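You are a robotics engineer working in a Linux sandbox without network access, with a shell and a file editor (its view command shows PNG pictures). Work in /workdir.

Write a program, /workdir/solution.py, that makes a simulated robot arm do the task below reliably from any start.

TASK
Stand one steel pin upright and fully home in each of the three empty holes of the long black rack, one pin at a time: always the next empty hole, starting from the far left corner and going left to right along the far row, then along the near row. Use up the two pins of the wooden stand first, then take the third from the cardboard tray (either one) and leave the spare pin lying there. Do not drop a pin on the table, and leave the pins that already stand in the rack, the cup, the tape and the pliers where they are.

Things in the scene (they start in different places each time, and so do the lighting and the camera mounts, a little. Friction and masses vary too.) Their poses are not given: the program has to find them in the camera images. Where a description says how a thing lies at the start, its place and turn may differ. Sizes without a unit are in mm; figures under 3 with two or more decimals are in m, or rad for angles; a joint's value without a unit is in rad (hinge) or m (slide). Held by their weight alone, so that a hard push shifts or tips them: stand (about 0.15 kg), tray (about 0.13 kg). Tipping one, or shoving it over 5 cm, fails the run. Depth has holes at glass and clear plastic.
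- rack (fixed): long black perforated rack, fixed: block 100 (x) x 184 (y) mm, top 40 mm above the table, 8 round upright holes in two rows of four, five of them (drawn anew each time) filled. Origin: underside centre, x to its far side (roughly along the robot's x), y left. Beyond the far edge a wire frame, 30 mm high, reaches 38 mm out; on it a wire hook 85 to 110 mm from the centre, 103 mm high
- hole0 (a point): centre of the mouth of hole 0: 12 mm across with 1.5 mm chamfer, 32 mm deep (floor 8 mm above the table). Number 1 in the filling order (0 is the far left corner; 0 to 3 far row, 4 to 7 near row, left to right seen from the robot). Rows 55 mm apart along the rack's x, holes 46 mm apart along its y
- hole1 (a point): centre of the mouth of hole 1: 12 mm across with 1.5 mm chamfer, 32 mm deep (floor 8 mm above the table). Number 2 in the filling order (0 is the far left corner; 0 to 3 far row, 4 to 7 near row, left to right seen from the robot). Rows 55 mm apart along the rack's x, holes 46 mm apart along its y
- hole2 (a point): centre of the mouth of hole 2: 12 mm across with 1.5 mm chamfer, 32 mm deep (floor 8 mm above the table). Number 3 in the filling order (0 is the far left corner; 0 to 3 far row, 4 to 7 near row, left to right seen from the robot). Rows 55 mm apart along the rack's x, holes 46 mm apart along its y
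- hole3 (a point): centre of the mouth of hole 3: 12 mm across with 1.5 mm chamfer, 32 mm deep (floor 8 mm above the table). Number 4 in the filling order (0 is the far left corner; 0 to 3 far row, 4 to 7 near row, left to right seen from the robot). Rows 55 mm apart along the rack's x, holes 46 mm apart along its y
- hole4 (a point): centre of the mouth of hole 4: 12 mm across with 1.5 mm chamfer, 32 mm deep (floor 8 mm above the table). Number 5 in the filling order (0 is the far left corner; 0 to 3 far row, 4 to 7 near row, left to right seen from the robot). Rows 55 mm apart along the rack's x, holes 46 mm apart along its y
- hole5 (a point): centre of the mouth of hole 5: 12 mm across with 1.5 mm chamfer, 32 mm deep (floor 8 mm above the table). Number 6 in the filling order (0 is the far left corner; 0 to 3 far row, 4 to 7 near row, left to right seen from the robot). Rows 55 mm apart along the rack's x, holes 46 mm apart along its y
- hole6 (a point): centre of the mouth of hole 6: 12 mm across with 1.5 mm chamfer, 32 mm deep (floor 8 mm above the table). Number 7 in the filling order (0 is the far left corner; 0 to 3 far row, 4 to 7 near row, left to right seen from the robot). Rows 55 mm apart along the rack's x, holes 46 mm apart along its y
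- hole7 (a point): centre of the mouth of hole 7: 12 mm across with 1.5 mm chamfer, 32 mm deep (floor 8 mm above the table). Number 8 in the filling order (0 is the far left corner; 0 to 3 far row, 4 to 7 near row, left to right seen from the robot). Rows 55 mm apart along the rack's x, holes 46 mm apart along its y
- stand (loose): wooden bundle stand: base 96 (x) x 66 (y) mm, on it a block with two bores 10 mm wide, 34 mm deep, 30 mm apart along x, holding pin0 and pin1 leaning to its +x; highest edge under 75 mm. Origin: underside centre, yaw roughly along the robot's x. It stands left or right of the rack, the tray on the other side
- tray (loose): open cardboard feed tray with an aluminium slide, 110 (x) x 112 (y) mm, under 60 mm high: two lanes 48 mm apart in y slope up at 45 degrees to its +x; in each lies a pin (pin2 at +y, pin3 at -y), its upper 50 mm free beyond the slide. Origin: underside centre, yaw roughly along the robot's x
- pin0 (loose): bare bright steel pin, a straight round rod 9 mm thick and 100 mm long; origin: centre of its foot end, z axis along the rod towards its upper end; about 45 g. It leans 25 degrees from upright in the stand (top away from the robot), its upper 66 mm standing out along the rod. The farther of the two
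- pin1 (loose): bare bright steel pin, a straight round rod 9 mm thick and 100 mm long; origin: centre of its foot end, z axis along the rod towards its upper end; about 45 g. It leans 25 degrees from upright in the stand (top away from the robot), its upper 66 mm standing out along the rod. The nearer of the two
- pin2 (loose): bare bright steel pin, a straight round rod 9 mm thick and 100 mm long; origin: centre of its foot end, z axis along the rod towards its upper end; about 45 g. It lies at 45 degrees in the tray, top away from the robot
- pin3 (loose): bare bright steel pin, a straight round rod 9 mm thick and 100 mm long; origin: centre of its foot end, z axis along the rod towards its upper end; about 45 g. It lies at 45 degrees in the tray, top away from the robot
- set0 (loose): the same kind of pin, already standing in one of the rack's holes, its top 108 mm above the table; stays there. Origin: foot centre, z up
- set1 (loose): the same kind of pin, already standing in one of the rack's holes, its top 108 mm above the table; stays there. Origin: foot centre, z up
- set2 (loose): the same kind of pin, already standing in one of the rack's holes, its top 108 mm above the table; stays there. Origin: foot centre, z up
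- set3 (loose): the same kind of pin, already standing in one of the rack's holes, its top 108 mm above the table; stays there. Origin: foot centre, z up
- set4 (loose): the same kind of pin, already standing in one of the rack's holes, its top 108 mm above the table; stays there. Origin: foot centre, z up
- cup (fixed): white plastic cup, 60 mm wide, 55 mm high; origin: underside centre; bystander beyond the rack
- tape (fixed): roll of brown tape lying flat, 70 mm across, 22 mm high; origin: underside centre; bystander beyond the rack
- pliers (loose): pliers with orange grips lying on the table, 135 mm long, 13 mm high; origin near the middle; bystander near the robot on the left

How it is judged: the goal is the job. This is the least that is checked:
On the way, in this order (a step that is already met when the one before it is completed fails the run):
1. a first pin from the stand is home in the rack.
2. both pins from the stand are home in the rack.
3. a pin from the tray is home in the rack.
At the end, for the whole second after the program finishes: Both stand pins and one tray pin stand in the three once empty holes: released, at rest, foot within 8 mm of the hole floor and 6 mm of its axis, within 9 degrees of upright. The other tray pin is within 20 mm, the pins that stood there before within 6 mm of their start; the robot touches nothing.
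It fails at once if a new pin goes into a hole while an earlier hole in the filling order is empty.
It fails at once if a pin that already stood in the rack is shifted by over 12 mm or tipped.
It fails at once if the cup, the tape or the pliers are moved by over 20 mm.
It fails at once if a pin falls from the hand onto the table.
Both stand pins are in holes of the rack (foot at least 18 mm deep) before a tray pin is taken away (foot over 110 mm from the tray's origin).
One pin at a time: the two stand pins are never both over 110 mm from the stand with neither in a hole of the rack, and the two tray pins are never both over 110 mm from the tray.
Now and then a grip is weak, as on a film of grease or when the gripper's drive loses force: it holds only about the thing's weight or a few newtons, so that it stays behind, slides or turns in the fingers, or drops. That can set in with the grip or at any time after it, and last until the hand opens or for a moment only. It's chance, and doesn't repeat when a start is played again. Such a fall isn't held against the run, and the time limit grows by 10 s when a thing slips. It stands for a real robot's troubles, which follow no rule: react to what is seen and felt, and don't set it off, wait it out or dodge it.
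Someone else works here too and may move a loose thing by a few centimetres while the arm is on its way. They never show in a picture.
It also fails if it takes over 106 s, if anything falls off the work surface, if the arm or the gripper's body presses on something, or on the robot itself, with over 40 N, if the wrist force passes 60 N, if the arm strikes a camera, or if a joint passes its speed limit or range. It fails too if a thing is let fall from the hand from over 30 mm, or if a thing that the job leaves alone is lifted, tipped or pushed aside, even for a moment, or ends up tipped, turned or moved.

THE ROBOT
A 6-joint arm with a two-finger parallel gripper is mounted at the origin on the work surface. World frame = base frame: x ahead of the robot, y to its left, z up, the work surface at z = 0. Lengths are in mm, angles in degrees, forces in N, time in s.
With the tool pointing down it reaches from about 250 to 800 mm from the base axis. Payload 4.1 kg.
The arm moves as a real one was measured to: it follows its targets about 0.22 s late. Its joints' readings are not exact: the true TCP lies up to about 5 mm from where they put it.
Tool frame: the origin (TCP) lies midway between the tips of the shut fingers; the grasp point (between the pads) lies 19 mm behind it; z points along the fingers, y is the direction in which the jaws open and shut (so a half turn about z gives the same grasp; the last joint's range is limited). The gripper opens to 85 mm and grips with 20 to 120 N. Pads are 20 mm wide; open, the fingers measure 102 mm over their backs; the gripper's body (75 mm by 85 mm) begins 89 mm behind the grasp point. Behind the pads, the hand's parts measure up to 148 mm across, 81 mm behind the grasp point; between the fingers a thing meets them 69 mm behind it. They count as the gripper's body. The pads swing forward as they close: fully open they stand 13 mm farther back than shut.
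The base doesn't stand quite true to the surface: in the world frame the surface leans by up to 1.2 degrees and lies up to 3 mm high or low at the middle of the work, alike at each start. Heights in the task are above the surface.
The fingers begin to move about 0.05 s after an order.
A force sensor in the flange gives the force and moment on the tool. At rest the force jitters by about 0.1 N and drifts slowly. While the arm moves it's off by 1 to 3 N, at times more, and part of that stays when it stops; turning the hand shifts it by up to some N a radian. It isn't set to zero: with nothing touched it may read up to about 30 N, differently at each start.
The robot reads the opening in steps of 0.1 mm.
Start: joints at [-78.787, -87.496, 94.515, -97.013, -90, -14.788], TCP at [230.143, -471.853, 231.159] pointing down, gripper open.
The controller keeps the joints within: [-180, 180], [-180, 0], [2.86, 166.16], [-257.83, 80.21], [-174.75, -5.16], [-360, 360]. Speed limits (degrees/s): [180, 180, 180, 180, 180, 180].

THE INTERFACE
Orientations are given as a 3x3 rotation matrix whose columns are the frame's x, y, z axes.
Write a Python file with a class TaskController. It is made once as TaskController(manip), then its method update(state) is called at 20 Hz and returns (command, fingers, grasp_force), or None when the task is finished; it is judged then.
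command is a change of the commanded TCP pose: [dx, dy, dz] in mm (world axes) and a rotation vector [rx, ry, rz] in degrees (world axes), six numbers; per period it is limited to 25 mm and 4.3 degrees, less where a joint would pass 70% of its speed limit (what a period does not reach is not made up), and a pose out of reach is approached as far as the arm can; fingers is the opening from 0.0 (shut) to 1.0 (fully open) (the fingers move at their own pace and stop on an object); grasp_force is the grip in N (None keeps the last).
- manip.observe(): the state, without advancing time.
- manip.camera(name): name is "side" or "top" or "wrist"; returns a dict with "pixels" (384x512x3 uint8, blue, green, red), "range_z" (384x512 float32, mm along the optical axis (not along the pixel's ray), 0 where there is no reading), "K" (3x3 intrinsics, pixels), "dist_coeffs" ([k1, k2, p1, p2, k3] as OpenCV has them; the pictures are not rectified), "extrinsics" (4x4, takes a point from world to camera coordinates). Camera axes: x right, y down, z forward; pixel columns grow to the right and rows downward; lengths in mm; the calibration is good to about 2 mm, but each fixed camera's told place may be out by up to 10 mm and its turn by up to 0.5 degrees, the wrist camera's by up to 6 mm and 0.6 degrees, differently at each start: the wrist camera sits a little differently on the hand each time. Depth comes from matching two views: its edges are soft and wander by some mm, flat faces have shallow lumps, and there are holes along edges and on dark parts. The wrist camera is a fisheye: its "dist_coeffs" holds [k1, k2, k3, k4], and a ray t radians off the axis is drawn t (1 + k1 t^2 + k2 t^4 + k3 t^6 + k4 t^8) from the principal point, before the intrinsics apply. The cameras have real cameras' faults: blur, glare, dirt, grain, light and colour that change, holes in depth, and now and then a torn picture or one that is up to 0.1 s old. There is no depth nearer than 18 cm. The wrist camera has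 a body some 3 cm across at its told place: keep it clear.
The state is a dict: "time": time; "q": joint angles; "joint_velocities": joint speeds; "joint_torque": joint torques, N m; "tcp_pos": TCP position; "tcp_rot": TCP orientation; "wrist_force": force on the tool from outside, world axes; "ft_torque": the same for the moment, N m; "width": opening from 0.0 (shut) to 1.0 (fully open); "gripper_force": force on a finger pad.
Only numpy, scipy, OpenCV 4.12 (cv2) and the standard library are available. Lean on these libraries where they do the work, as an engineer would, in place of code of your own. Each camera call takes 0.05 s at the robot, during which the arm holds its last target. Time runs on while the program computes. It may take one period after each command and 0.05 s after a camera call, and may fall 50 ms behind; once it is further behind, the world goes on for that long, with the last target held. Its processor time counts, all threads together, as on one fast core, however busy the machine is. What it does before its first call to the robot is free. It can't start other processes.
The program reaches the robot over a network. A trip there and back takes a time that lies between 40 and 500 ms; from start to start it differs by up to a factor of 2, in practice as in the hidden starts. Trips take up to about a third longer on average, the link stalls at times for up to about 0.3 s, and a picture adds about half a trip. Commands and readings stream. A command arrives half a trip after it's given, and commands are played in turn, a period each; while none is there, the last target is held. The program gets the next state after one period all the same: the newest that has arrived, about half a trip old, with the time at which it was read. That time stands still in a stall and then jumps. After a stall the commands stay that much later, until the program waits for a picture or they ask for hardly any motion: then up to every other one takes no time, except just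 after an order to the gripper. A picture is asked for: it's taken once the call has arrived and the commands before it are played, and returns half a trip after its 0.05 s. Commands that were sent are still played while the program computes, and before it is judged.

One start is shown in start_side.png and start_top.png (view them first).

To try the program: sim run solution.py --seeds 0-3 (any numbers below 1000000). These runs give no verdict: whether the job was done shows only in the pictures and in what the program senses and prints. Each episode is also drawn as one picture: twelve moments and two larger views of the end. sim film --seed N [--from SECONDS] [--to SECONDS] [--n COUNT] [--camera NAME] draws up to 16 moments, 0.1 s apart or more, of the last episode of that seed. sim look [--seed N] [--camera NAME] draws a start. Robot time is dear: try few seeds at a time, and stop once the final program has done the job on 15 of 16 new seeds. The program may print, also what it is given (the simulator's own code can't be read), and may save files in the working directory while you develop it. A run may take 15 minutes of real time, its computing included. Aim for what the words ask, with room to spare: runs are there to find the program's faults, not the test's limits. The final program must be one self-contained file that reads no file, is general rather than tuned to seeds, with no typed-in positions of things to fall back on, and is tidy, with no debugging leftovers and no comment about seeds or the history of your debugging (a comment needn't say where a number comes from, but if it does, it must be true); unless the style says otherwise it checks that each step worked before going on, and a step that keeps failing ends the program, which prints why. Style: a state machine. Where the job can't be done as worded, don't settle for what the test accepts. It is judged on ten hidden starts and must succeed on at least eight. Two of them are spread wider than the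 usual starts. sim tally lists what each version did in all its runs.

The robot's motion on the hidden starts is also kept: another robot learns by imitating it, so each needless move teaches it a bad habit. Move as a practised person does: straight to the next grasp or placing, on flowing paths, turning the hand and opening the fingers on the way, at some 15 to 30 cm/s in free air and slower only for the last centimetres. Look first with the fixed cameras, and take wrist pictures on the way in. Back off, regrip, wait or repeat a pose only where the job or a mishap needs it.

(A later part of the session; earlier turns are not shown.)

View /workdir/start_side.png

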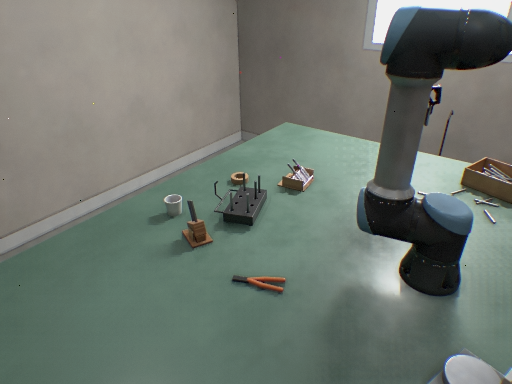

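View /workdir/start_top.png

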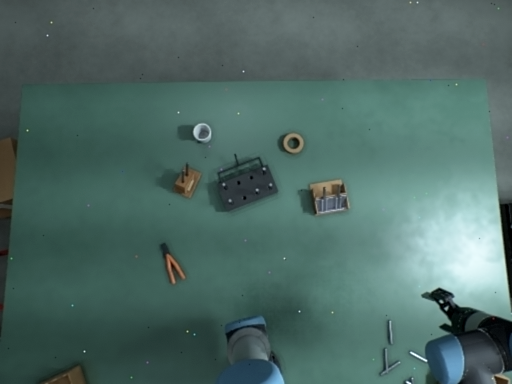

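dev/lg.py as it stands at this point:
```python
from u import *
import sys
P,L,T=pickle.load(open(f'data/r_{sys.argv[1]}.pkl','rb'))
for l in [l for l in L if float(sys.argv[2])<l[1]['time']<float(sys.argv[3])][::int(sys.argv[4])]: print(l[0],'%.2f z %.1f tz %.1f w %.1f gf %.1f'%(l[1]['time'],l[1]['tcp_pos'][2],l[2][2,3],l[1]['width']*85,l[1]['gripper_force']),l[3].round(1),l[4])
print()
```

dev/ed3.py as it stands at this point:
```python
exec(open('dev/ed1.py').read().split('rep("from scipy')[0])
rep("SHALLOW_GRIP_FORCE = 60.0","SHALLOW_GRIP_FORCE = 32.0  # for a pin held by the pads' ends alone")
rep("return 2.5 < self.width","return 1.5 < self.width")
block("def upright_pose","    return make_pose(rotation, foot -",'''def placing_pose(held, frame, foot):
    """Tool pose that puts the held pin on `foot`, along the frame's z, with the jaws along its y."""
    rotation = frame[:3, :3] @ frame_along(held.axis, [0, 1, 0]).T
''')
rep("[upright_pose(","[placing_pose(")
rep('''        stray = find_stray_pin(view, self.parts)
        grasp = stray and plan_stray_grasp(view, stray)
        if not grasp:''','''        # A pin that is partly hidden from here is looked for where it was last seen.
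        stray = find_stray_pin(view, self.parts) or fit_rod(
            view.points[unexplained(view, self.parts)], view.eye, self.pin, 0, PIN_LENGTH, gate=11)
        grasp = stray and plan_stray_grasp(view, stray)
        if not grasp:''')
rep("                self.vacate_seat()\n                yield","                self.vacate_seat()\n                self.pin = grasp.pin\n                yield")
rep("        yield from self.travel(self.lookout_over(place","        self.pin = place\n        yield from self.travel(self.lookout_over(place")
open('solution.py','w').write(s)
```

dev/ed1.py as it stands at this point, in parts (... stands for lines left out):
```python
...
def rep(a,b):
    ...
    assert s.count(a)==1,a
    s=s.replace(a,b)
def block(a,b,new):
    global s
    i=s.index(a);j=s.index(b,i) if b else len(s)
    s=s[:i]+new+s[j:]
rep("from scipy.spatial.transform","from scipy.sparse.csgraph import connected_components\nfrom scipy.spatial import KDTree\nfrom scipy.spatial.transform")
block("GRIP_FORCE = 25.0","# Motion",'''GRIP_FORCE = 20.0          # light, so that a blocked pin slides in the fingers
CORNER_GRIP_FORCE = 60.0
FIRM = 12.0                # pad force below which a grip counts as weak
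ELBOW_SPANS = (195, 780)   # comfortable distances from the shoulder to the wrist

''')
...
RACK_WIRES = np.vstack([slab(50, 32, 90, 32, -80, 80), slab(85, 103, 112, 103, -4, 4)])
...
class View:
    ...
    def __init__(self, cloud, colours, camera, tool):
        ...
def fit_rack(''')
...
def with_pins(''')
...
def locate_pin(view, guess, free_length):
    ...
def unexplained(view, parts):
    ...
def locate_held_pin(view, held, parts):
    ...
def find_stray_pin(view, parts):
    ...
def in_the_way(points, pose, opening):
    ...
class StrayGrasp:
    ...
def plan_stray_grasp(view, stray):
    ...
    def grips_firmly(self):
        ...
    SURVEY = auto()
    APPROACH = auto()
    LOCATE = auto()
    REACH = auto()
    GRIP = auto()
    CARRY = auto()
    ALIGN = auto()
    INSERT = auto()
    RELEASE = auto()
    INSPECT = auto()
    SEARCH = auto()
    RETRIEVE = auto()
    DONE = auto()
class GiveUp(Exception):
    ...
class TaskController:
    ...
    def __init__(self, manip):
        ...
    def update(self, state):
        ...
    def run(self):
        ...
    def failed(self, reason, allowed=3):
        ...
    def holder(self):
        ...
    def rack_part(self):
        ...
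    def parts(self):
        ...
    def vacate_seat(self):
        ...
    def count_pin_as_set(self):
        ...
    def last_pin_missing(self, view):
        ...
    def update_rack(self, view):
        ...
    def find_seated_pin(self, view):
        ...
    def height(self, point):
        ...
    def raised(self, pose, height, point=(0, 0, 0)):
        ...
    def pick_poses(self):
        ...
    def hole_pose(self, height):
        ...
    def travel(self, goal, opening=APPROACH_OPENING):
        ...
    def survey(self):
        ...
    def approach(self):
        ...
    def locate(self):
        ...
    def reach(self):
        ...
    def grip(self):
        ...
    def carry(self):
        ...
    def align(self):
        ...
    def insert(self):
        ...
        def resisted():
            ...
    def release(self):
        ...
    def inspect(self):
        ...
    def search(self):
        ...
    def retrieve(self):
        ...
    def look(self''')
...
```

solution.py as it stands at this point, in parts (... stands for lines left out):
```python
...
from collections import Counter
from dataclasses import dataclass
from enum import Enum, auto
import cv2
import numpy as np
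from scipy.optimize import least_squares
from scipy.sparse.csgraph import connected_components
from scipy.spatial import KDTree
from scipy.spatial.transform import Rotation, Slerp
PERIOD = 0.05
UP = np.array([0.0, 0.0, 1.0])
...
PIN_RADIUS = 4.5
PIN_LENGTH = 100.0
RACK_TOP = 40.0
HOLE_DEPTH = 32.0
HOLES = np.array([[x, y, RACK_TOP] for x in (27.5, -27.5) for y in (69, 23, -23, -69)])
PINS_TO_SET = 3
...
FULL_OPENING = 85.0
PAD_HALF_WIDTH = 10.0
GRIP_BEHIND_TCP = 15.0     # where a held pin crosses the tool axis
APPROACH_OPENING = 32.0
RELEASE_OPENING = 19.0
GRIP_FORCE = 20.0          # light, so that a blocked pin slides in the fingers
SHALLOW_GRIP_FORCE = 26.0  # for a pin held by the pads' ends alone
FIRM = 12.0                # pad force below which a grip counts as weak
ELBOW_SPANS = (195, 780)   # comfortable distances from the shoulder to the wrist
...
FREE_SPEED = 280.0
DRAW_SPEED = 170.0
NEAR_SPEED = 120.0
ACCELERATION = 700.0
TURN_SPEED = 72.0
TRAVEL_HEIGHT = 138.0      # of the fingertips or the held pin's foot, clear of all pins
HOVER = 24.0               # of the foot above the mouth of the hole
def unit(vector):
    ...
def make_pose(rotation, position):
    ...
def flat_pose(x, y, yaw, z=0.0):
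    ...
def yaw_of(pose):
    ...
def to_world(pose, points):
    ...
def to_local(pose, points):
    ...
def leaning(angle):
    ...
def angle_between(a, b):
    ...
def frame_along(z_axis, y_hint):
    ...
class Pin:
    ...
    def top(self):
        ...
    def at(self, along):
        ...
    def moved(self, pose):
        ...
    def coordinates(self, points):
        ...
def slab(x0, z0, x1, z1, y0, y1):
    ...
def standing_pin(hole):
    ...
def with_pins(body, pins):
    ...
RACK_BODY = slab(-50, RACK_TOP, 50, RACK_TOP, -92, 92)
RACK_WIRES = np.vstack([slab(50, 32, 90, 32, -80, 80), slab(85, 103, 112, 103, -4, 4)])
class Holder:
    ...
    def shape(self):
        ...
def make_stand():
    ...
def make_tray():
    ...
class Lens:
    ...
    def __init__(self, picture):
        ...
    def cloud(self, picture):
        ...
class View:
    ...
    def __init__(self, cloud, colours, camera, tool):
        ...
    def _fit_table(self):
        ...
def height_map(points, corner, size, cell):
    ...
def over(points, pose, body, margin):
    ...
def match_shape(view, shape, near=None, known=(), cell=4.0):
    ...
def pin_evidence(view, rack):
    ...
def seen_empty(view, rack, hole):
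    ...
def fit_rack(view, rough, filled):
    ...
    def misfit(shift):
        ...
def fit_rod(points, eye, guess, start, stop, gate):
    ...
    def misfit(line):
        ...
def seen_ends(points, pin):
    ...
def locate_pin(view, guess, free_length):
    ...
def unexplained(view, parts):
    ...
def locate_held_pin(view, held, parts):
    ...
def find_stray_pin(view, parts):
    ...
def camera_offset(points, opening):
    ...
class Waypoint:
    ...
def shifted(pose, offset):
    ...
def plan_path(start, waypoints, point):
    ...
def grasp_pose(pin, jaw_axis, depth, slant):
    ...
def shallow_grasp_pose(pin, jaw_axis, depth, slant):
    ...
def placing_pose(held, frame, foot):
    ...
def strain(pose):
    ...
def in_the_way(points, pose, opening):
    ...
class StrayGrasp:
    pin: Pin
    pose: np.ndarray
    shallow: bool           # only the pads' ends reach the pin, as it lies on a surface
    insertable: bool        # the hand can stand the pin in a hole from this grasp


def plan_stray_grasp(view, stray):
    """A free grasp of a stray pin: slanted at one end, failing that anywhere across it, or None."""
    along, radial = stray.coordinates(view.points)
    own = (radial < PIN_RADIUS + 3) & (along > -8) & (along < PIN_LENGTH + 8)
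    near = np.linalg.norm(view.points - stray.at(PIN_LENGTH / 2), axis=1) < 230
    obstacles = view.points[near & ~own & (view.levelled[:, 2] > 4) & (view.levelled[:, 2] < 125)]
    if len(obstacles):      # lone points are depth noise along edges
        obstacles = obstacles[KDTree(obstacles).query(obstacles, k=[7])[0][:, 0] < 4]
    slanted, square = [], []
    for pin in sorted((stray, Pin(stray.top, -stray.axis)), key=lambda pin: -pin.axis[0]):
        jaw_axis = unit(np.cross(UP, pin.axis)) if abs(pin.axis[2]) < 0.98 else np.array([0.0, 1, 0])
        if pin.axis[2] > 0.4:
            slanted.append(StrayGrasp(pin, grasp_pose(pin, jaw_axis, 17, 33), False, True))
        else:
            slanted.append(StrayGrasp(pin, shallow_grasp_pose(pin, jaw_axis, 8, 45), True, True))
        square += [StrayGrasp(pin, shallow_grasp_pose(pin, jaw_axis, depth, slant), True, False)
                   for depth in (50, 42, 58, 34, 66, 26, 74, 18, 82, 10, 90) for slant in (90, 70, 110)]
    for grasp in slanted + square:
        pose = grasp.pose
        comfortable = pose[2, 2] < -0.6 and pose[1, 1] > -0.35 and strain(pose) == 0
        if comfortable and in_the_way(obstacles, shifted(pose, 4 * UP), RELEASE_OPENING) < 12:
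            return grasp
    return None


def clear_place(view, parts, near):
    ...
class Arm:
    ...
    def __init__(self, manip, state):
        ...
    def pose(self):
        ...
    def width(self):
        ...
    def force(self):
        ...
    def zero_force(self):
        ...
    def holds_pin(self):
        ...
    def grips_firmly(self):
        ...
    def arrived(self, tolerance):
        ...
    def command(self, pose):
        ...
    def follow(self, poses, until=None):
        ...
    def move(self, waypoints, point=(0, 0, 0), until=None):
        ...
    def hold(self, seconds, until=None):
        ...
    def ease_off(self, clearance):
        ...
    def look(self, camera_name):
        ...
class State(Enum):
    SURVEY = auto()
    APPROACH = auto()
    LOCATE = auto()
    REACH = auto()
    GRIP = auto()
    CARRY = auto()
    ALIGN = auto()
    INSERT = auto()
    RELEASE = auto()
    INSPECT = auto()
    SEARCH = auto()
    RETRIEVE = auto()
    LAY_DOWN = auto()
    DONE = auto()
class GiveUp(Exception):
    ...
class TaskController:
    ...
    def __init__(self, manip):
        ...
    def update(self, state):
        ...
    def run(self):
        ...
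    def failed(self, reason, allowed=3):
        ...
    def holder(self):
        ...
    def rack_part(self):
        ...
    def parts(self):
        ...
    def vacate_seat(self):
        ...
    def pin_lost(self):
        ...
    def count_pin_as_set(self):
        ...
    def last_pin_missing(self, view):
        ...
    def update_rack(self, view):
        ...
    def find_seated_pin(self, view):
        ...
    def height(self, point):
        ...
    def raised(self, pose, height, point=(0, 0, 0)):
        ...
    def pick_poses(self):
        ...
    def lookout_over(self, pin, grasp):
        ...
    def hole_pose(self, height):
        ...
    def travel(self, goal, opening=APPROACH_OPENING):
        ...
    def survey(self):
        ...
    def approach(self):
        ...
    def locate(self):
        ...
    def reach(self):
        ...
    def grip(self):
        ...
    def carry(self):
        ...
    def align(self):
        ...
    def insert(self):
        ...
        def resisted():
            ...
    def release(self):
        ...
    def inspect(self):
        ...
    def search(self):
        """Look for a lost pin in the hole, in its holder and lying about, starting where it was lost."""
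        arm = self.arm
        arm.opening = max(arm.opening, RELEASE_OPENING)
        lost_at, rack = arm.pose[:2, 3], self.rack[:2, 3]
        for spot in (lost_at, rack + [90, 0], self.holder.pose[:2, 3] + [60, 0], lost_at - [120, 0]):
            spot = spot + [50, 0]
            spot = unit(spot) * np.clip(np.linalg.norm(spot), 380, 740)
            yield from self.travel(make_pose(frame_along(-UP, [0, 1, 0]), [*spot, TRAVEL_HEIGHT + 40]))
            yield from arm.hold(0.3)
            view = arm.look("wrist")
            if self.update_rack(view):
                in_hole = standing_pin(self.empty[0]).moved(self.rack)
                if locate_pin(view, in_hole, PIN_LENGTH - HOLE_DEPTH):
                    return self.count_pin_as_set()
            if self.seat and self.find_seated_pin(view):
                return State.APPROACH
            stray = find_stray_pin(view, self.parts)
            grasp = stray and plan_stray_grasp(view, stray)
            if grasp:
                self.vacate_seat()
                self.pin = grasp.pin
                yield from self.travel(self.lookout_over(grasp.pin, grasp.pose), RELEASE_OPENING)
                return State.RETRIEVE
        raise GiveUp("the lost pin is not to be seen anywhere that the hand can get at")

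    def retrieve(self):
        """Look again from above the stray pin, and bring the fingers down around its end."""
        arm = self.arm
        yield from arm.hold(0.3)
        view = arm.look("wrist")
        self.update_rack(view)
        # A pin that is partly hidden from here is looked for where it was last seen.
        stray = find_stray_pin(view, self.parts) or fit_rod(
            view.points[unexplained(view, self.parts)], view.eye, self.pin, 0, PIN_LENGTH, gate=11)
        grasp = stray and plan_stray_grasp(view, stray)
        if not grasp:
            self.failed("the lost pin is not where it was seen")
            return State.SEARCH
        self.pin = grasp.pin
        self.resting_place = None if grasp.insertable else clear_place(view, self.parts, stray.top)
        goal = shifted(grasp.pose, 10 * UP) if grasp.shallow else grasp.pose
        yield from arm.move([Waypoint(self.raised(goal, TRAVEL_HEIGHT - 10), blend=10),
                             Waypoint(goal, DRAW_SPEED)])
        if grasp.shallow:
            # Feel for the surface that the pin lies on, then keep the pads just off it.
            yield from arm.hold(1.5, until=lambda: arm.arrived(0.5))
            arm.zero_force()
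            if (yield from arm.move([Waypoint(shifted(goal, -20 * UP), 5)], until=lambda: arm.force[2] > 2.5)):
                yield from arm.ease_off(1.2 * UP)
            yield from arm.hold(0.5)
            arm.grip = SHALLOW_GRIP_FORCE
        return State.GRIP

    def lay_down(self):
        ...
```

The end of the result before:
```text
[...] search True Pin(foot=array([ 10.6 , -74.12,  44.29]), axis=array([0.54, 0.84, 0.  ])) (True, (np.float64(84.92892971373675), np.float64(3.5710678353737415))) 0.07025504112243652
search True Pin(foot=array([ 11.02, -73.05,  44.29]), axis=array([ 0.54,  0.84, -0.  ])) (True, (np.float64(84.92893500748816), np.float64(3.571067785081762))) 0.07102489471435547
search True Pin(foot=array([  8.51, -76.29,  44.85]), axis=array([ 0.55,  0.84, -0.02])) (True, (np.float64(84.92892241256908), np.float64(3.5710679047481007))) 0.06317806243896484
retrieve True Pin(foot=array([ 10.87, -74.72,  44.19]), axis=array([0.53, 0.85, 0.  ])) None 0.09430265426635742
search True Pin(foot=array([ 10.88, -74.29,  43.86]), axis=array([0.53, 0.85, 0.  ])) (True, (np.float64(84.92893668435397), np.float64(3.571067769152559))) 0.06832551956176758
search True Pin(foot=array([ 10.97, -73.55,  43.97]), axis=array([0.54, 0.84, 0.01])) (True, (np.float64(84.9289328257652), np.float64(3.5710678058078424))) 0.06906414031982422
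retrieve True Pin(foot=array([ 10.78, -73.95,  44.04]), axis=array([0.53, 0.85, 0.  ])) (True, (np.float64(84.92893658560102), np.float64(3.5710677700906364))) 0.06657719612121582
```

```bash
cd /workdir; cat > dev/ed5.py <<'E'
exec(open('dev/ed1.py').read().split('rep("from scipy')[0])
rep('''def plan_stray_grasp(view, stray):
    """A free grasp of a stray pin: slanted at one end, failing that anywhere across it, or None."""''','''def plan_stray_grasp(view, stray, tolerance):
    """A free grasp of a stray pin: slanted at one end, failing that anywhere across it, or None.

    `tolerance` bounds the sum of the depth points in the way and the arm's strain.
    """''')
rep('''        comfortable = pose[2, 2] < -0.6 and pose[1, 1] > -0.35 and strain(pose) == 0
        if comfortable and in_the_way(obstacles, shifted(pose, 4 * UP), RELEASE_OPENING) < 12:''','''        if (pose[2, 2] < -0.6 and pose[1, 1] > -0.35
                and strain(pose) + in_the_way(obstacles, shifted(pose, 4 * UP), RELEASE_OPENING) < tolerance):''')
rep("plan_stray_grasp(view, stray)\n            if grasp","plan_stray_grasp(view, stray, tolerance=12)\n            if grasp")
rep("grasp = stray and plan_stray_grasp(view, stray)\n        if not","grasp = stray and (plan_stray_grasp(view, stray, tolerance=12)\n                           or plan_stray_grasp(view, stray, tolerance=26))\n        if not")
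rep('"the lost pin is not where it was seen"','"the lost pin can\'t be gripped where it was seen"')
open('solution.py','w').write(s)
E
python3 dev/ed5.py
cat > dev/f_relay.py <<'E'
_itw=in_the_way;_ld=_Base.lay_down;_L=[]
def in_the_way(p,pose,o): return _itw(p,pose,o) if _L or pose[2,2]<-.9 else 99
def _l(s):
    _L.append(1);return (yield from _ld(s))
_Base.lay_down=_l
E
cat > dev/f_move.py <<'E'
_ap=_Base.approach;_gr=_Base.grip;_S=set()
def _a(s):
    k=len(s.filled)
    if k not in _S: _S.add(k);s.holder.pose=s.holder.pose@flat_pose(*[(-42,15,10),(20,-42,-10),(-35,-30,8)][k])
    return (yield from _ap(s))
def _g(s):
    r=yield from _gr(s)
    if r is State.CARRY and len(s.filled)==1:
        R=Rotation.from_euler('y',22,degrees=True).as_matrix();c=np.array([0,0,-15.]);s.held=s.held.moved(make_pose(R,c-R@c))
    return r
_Base.approach=_a;_Base.grip=_g
E
cat solution.py dev/wrap.py dev/f_drop.py dev/f_relay.py > dev/t.py; sim run dev/t.py --seeds 11 ; cat solution.py dev/wrap.py dev/f_move.py > dev/t.py; sim run dev/t.py --seeds 12-13
```

```text
seed 11: ran (70.62 s, 0.82 s of it while the program computed)
  peaks (forces smoothed over 0.04 s; joint_speed as a share of its limit): {'wrist_N': 24.07, 'joint_speed': 0.52}
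  printed:
    0.5 survey>APPROACH empty [2, 3, 6] [584  -8   0] [376 356  -6] [ 452 -384  -24]
    4.9 locate>REACH dtop [13.6 -5.5 -3.6] lean 27.1 h 121.7 cam [-4.9  2.5  0. ]
    10.4 align>INSERT dfoot [ 0.1  0.3 -0. ] dax [ 0.4 -0.6] drack [11.9  0.4  3.8]
    12.1 insert>RELEASE Fmax [1.3 1.  0.9] Fend [-0.4 -0.1  0.9] w 7.5 gf 22
    15.6 locate>REACH dtop [ 4.5  1.7 -0.6] lean 27.2 h 109.0 cam [-4.9  2.5  0. ]
    DROP [471.8 287.4 196.6]
    18.8 s: the pin slipped out of the fingers; trying again.
    23.7 search>RETRIEVE 
    29.5 retrieve>GRIP Fmax [13.9  3.2 21.6] Fend [ 0.  -0.  -0.2] w 19.0 gf 0
    30.0 s: the lost pin could not be gripped by its end; trying again.
    35.1 lay_down>RETRIEVE 
    41.2 retrieve>GRIP Fmax [ 7.2  8.7 20.4] Fend [-0.1 -0.1  0. ] w 19.0 gf 0
    42.3 s: the pin slipped out of the fingers; trying again.
    45.0 search>RETRIEVE 
    51.1 retrieve>GRIP Fmax [11.4  1.8 15.6] Fend [ 0.5  0.2 -0.8] w 19.0 gf 0
    55.4 align>INSERT dfoot [-1.7 -0.8  0. ] dax [ 0. -0.] drack [5.8 1.9 3.6]
    57.0 insert>RELEASE Fmax [1.2 0.9 0.8] Fend [ 0.4 -0.7 -0.2] w 5.3 gf 28
    60.0 locate>REACH dtop [ 9.3 -0.  -3.2] lean 45.9 h 86.0 cam [-4.9  2.5  0. ]
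    64.9 align>INSERT dfoot [0.2 0.9 0. ] dax [ 0.1 -1.3] drack [-4.   2.2 -1.1]
    66.7 insert>RELEASE Fmax [1.2 1.5 1.3] Fend [ 0.7 -0.6  0.6] w 7.3 gf 22
    68.2 inspect>DONE 
    Done: three pins set.
    r_16345190.pkl
seed 11 drawn, picture: /workdir/pics/film_29_11.png
1 run
seed 12: ran (42.03 s, 0.61 s of it while the program computed)
  peaks (forces smoothed over 0.04 s; joint_speed as a share of its limit): {'wrist_N': 21.18, 'joint_speed': 0.47}
  printed:
    0.6 survey>APPROACH empty [1, 4, 7] [628 152 -18] [ 456 -360  -48] [536 316 -18]
    4.1 s: the pin is not to be seen in the stand; trying again.
    4.1 locate>APPROACH dtop [0. 0. 0.] lean 26.2 h 111.7 cam [ 1.9 -0.1  0. ]
    5.4 locate>REACH dtop [  9.1 -16.3  -0.5] lean 26.0 h 122.2 cam [ 1.9 -0.1  0. ]
    11.4 align>INSERT dfoot [-0.9 -0.1  0. ] dax [0.6 0.1] drack [-10.   11.5   3.3]
    13.2 insert>RELEASE Fmax [1.2 1.3 1.4] Fend [-0.1 -0.  -0.9] w 7.2 gf 22
    17.4 locate>REACH dtop [25.2 48.6 -0.4] lean 25.9 h 109.2 cam [ 1.9 -0.1  0. ]
    23.6 align>INSERT dfoot [28.  -0.4  5.5] dax [-21.5   0.1] drack [-1.9  0.4  1.5]
    23.6 s: the pin is far out of line with the hole; trying again.
    24.7 insert>ALIGN Fmax [9.4 2.8 8. ] Fend [9.3 0.5 6.4] w 7.3 gf 22
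    25.4 align>INSERT dfoot [-0.2  0.7  0. ] dax [ 0.3 -0.9] drack [ 0.5 -1.4  1.3]
    27.1 insert>RELEASE Fmax [1.1 1.1 1.9] Fend [0.6 0.9 0.7] w 7.3 gf 22
    29.8 s: the pin is not to be seen in the tray; trying again.
    29.8 locate>APPROACH dtop [0. 0. 0.] lean 45.0 h 79.2 cam [ 1.9 -0.1  0. ]
    31.1 locate>REACH dtop [1.2 0.1 0.4] lean 43.9 h 86.9 cam [ 1.9 -0.1  0. ]
    35.3 align>INSERT dfoot [11.1 -0.5  0.7] dax [-6.1  0.6] drack [ 2.4 -0.6 -1.6]
    37.8 insert>RELEASE Fmax [0.9 2.3 1.1] Fend [-0.8  0.6  0.5] w 6.6 gf 26
    39.5 inspect>DONE 
    Done: three pins set.
    r_16401113.pkl
seed 13: ran (38.75 s, 0.59 s of it while the program computed)
  peaks (forces smoothed over 0.04 s; joint_speed as a share of its limit): {'wrist_N': 8.34, 'joint_speed': 0.54}
  printed:
    0.6 survey>APPROACH empty [0, 2, 7] [612   0 -18] [ 604 -268  -24] [460 180   0]
    3.7 s: the pin is not to be seen in the stand; trying again.
    3.7 locate>APPROACH dtop [0. 0. 0.] lean 25.5 h 119.8 cam [0.5 3.6 0. ]
    5.1 locate>REACH dtop [ 11.4 -12.1  -1.8] lean 27.0 h 120.6 cam [0.5 3.6 0. ]
    10.3 align>INSERT dfoot [1.3 0.3 0. ] dax [-0.5 -0. ] drack [-5.3  3.6 -2.3]
    12.1 insert>RELEASE Fmax [1.2 1.2 1.1] Fend [ 0.4 -0.3 -0.5] w 7.3 gf 22
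    15.4 locate>REACH dtop [ 2.3 53.7  1.4] lean 27.1 h 109.4 cam [0.5 3.6 0. ]
    20.4 align>INSERT dfoot [28.9  0.5  5.9] dax [-21.6  -0.3] drack [-6.5  3.1 -3.4]
    20.4 s: the pin is far out of line with the hole; trying again.
    21.5 insert>ALIGN Fmax [ 8.3  1.2 14.6] Fend [ 7.5 -0.8  8.9] w 7.2 gf 22
    22.2 align>INSERT dfoot [-0.2 -0.3 -0. ] dax [0.6 0. ] drack [ 0.6 -0.9  0.7]
    24.0 insert>RELEASE Fmax [1.5 0.8 1.3] Fend [-0.9  0.1 -0.1] w 7.2 gf 22
    26.8 s: the pin is not to be seen in the tray; trying again.
    26.8 locate>APPROACH dtop [0. 0. 0.] lean 44.5 h 84.3 cam [0.5 3.6 0. ]
    28.2 locate>REACH dtop [-0.4 -0.5 -0.6] lean 44.4 h 85.9 cam [0.5 3.6 0. ]
    32.9 align>INSERT dfoot [-0.9  0.2  0. ] dax [ 1.  -0.1] drack [ 0.1 -0.9  0.6]
    34.6 insert>RELEASE Fmax [0.7 0.9 1.4] Fend [ 0.2 -0.  -0.4] w 7.1 gf 22
    36.3 inspect>DONE 
    Done: three pins set.
    r_16394791.pkl
seed 12 drawn, picture: /workdir/pics/film_31_12.png
seed 13 drawn, picture: /workdir/pics/film_31_13.png
2 run
```

```bash
cd /workdir; python3 dev/lg.py 16345190 41.6 42.4 1; python3 - <<'E'
from dev.u import *
P,L,T=pickle.load(open('data/r_16401113.pkl','rb'))
F=np.array([l[1]['wrist_force'] for l in L]);d=np.linalg.norm(F[3:]-F[:-3],axis=1)
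print([(L[i+3][0],L[i+3][1]['time'],d[i].round()) for i in np.where(d>8)[0]])
print([(l[1]['time'],round(l[1]['gripper_force'])) for l in L if l[0] in('carry','align') and l[1]['gripper_force']<12])
P,L,T=pickle.load(open('data/r_16394791.pkl','rb'))
p=np.array([l[1]['tcp_pos'] for l in L])[::4];t=np.array([l[1]['time'] for l in L])[::4]
print(' '.join(f"{l[0][:3]}:{v:.0f}" for l,v in list(zip(L[::4],np.linalg.norm(np.diff(p,axis=0),axis=1)/np.maximum(np.diff(t),.01)))[:75]))
E
awk 'length>110{print FILENAME": "FNR": "length}' solution.py; grep -c "" solution.py; sed -n '/^class Arm/,/def survey/p' solution.py
```

```text
grip 41.63 z 16.5 tz 16.5 w 14.3 gf 0.0 [-0.3 -0.5 -0.3] 0.0
grip 41.67 z 16.5 tz 16.5 w 8.2 gf 3.5 [ 0.1 -1.5  0.1] 0.0
carry 41.72 z 16.6 tz 16.8 w 5.3 gf 27.8 [-0.  -0.5  0.8] 0.0
carry 41.76 z 16.6 tz 18.0 w 5.3 gf 27.8 [ 0.  -0.6  0.6] 0.0
carry 41.83 z 16.6 tz 20.6 w 5.3 gf 27.9 [-0.3 -1.1  4.2] 0.0
carry 41.88 z 16.7 tz 25.0 w 5.3 gf 27.5 [-0.6 -0.7  2.2] 0.0
carry 41.92 z 16.7 tz 31.1 w 8.3 gf 3.4 [-0.1 -0.6  0.1] 0.0
carry 41.98 z 16.6 tz 38.6 w 8.6 gf 1.3 [ 0.2 -0.1  0.1] 0.0
carry 42.02 z 16.6 tz 47.2 w 8.6 gf 1.3 [-0.3 -0.3  0. ] 0.0
carry 42.08 z 16.7 tz 56.9 w 8.6 gf 1.3 [-0.4 -0.2 -0.3] 0.0
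carry 42.11 z 16.8 tz 68.0 w 8.6 gf 1.3 [-0.1 -0.3 -0.5] 0.0
carry 42.18 z 18.1 tz 80.7 w 8.6 gf 1.3 [-0.6  0.1 -0.9] 0.0
carry 42.23 z 20.0 tz 94.2 w 8.1 gf 1.2 [ 0.3 -0.1 -1.2] 0.0
carry 42.27 z 22.5 tz 107.4 w 5.6 gf 0.9 [ 0.3  0.2 -0.9] 0.0
search 42.33 z 27.5 tz 107.7 w 0.1 gf 0.0 [-0.5 -0.9 -1.1] 19.0
search 42.38 z 33.1 tz 108.9 w 0.0 gf 0.0 [-0.7 -0.2 -1.3] 19.0

[('release', 37.8583, np.float64(10.0)), ('release', 37.9, np.float64(13.0)), ('release', 37.9667, np.float64(19.0)), ('release', 38.0083, np.float64(9.0)), ('inspect', 38.1667, np.float64(20.0)), ('inspect', 38.2083, np.float64(21.0)), ('inspect', 38.2583, np.float64(21.0))]
[(33.9833, 11), (34.0083, 3)]
app:0 app:5 app:45 app:126 app:209 app:235 app:239 app:240 app:240 app:233 app:235 app:203 loc:110 app:14 app:2 app:29 app:72 loc:16 rea:0 rea:5 rea:27 rea:46 rea:57 rea:100 gri:89 gri:32 gri:6 car:0 car:0 car:16 car:99 car:145 car:131 car:155 car:232 car:276 car:284 car:285 car:267 car:186 car:151 ali:44 ins:1 ins:17 ins:54 ins:36 ins:26 ins:28 ins:44 ins:43 ins:31 rel:8 rel:1 app:0 app:26 app:119 app:159 app:164 app:219 app:140 app:242 app:274 app:279 app:273 loc:93 rea:2 rea:7 rea:57 rea:127 rea:106 rea:113 gri:89 gri:27 gri:3 car:0
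solution.py: 1060: 111
1081
class Arm:
    """Keeps the commanded pose and opening. Its generators yield one command a period."""

    def __init__(self, manip, state):
        self.manip = manip
        self.state = state
        self.target = self.pose
        self.opening = FULL_OPENING
        self.grip = GRIP_FORCE
        self.camera_offset = None
        self._force_zero = np.zeros(3)
        self._tool_in_camera = manip.camera("wrist")["extrinsics"] @ self.pose
        self._lenses = {}

    @property
    def pose(self):
        return make_pose(self.state["tcp_rot"], self.state["tcp_pos"])

    @property
    def width(self):
        return self.state["width"] * FULL_OPENING

    @property
    def force(self):
        return self.state["wrist_force"] - self.state["tcp_rot"] @ self._force_zero

    def zero_force(self):
        self._force_zero = self.state["tcp_rot"].T @ self.state["wrist_force"]

    def holds_pin(self):
        return 1.5 < self.width < 2 * PIN_RADIUS + 3

    def grips_firmly(self):
        return self.holds_pin() and self.state["gripper_force"] > FIRM

    def arrived(self, tolerance):
        return np.linalg.norm(self.pose[:3, 3] - self.target[:3, 3]) < tolerance

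    def command(self, pose):
        turn = Rotation.from_matrix(pose[:3, :3] @ self.target[:3, :3].T).as_rotvec(degrees=True)
        change = np.concatenate([pose[:3, 3] - self.target[:3, 3], turn])
        self.target = pose
        return change, self.opening / FULL_OPENING, self.grip

    def follow(self, poses, until=None):
        """Returns True as soon as `until` holds, False if the poses run out first."""
        for pose in poses:
            if until and until():
                return True
            yield self.command(pose)
        return False

    def move(self, waypoints, point=(0, 0, 0), until=None):
        return (yield from self.follow(plan_path(self.target, waypoints, np.asarray(point)), until))

    def hold(self, seconds, until=None):
        return (yield from self.follow([self.target] * round(seconds / PERIOD), until))

    def ease_off(self, clearance):
        """Take the target straight back to just clear of where an obstacle has stopped the tool."""
        start, back = self.target, self.pose[:3, 3] + clearance - self.target[:3, 3]
        yield from self.follow([shifted(start, share * back) for share in (0.5, 1)])

    def look(self, camera_name):
        picture = self.manip.camera(camera_name)
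        self.state = self.manip.observe()
        if camera_name not in self._lenses:
            self._lenses[camera_name] = Lens(picture)
        cloud, colours = self._lenses[camera_name].cloud(picture)
        camera, tool = np.linalg.inv(picture["extrinsics"]), self.pose
        if camera_name == "wrist":
            tool = camera @ self._tool_in_camera
            if self.camera_offset is None and abs(self.width - APPROACH_OPENING) < 2:
                near = to_local(self._tool_in_camera, cloud[cloud[:, 2] < 230])
                self.camera_offset = camera_offset(near, self.width)
            if self.camera_offset is not None:
                camera = shifted(camera, -tool[:3, :3] @ self.camera_offset)
        # Every command has been played by now, so an arm at rest elsewhere was cut short.
        if not self.arrived(3) and np.abs(self.state["joint_velocities"]).max() < 0.5:
            self.target = self.pose
        return View(cloud, colours, camera, tool)


# ---------------------------------------------------------------- the job

class State(Enum):
    SURVEY = auto()
    APPROACH = auto()
    LOCATE = auto()
    REACH = auto()
    GRIP = auto()
    CARRY = auto()
    ALIGN = auto()
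    INSERT = auto()
    RELEASE = auto()
    INSPECT = auto()
    SEARCH = auto()
    RETRIEVE = auto()
    LAY_DOWN = auto()
    DONE = auto()


class GiveUp(Exception):
    """The job can't go on; the message says why."""


class TaskController:
    """A state machine: each state is a generator that yields commands and returns the next state.

    SURVEY, then for each pin APPROACH, LOCATE, REACH, GRIP, CARRY, ALIGN, INSERT and RELEASE,
    then INSPECT. A lost pin leads through SEARCH and RETRIEVE back to GRIP; if it lies hemmed in,
    LAY_DOWN first moves it to a place where it can be gripped by one end.
    """

    def __init__(self, manip):
        cv2.setNumThreads(1)
        self.manip = manip
        self.arm = None
        self.commands = self.run()
        self.failures = Counter()
        self.stand, self.tray = make_stand(), make_tray()
        self.rack = None
        self.landmarks = []     # holes that were filled from the start
        self.empty = []         # holes still to fill, in order
        self.filled = []        # holes filled by the robot
        self.seat = None        # the pin to take, in its holder's frame; None once it has strayed
        self.pin = None         # the same pin, in the world
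        self.held = None        # the same pin once gripped, in the tool frame
        self.pushed = False     # whether the held pin has been pushed against something
        self.resting_place = None   # where the held pin must be laid down for a better grasp

    def update(self, state):
        if self.arm is None:
            self.arm = Arm(self.manip, state)
        self.arm.state = state
        return next(self.commands, None)

    def run(self):
        state = State.SURVEY
        try:
            while state is not State.DONE:
                state = yield from getattr(self, state.name.lower())()
            print("Done: three pins set.")
        except GiveUp as reason:
            print(f"Stopped in {state.name}: {reason}.")

    # ------------------------------------------------------------ bookkeeping

    def failed(self, reason, allowed=3):
        """Count a failure against the hole that is being filled."""
        key = (reason, len(self.filled))
        self.failures[key] += 1
        if self.failures[key] > allowed:
            raise GiveUp(reason)
        print(f"{self.arm.state['time']:.1f} s: {reason}; trying again.")
        return self.failures[key]

    @property
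    def holder(self):
        return self.stand if len(self.filled) < 2 else self.tray

    @property
    def rack_part(self):
        pins = [standing_pin(hole) for hole in self.landmarks + self.filled]
        return self.rack, with_pins(np.vstack([RACK_BODY, RACK_WIRES]), pins)

    @property
    def parts(self):
        """(pose, shape) of the rack and both holders, without the pin that is being handled."""
        return [self.rack_part] + [
            (holder.pose, with_pins(holder.body, [pin for pin in holder.pins if pin is not self.seat]))
            for holder in (self.stand, self.tray)]

    def vacate_seat(self):
        if self.seat is not None:
            self.holder.pins.remove(self.seat)
        self.seat = None

    def pin_lost(self):
        self.failed("the pin slipped out of the fingers")
        return State.SEARCH

    def count_pin_as_set(self):
        self.vacate_seat()
        self.filled.append(self.empty.pop(0))
        return State.APPROACH if self.empty else State.INSPECT

    def last_pin_missing(self, view):
        """Whether the hole filled last is seen to be empty; if so it is the next to fill again."""
        if not (self.filled and seen_empty(view, self.rack, self.filled[-1])):
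            return False
        self.empty.insert(0, self.filled.pop())
        self.seat = None
        self.failed("the pin did not stay in its hole")
        return True

    def update_rack(self, view):
        rough = match_shape(view, RACK_BODY, near=self.rack)
        exact = None if rough is None else fit_rack(view, rough, self.landmarks)
        if exact is None:
            self.rack = view.table @ flat_pose(*self.rack[:2, 3], yaw_of(self.rack))
            exact = fit_rack(view, self.rack, self.landmarks)
        if exact is not None:
            self.rack = exact
        return exact is not None

    def find_seated_pin(self, view):
        holder = self.holder
        pose = match_shape(view, holder.shape, near=holder.pose, known=[(self.rack, RACK_BODY)], cell=3.0)
        if pose is None:
            return None
        holder.pose = pose
        return locate_pin(view, self.seat.moved(pose), holder.free_length)

    # ------------------------------------------------------------ poses and paths

    def height(self, point):
        return to_local(self.rack, point)[2]

    def raised(self, pose, height, point=(0, 0, 0)):
        """The pose, lifted if need be until a point of the tool is that high above the table."""
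        return shifted(pose, max(height - self.height(to_world(pose, point)), 0) * UP)

    def pick_poses(self):
        """The grasp of the seated pin, and the lookout on the way to it."""
        options = []
        for slant in (25, 29, 33, 37, 41):
            grasp = grasp_pose(self.pin, self.holder.pose[:3, 1], self.holder.grip_depth, slant)
            back = 0.6 * self.pin.axis - grasp[:3, 2]
            rise = max(self.height(self.pin.top) + 30, TRAVEL_HEIGHT - 8) - self.height(grasp[:3, 3])
            options.append((grasp, shifted(grasp, back * rise / back[2])))
        return min(options, key=lambda poses: strain(poses[1]))

    def lookout_over(self, pin, grasp):
        """An upright pose, turned like the grasp, from which the whole of a stray pin is in view."""
        rotation = frame_along(-UP, grasp[:3, 1])
        return self.raised(make_pose(rotation, pin.top - 10 * rotation[:, 0]), TRAVEL_HEIGHT)

    def hole_pose(self, height):
        """Tool pose that has the held pin upright, its foot that far above the next hole's mouth."""
        mouth = to_world(self.rack, HOLES[self.empty[0]])
        options = [placing_pose(self.held, self.rack @ flat_pose(0, 0, yaw), mouth)
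                   for yaw in sorted(range(-90, 91, 10), key=abs)]
        return shifted(min(options, key=strain), height * self.rack[:3, 2])

    def travel(self, goal, opening=APPROACH_OPENING):
        """Take the empty hand to a pose above the pins, opening it once it is clear of them."""
        arm = self.arm
        path = [Waypoint(goal)]
        if self.height(arm.target[:3, 3]) < TRAVEL_HEIGHT - 15:
            path.insert(0, Waypoint(self.raised(arm.target, TRAVEL_HEIGHT + 8), blend=34))
        for pose in plan_path(arm.target, path, np.zeros(3)):
            if self.height(arm.pose[:3, 3]) > TRAVEL_HEIGHT - 20:
                arm.opening = opening
            yield arm.command(pose)
        arm.opening = opening

    # ------------------------------------------------------------ states

    def survey(self):
```

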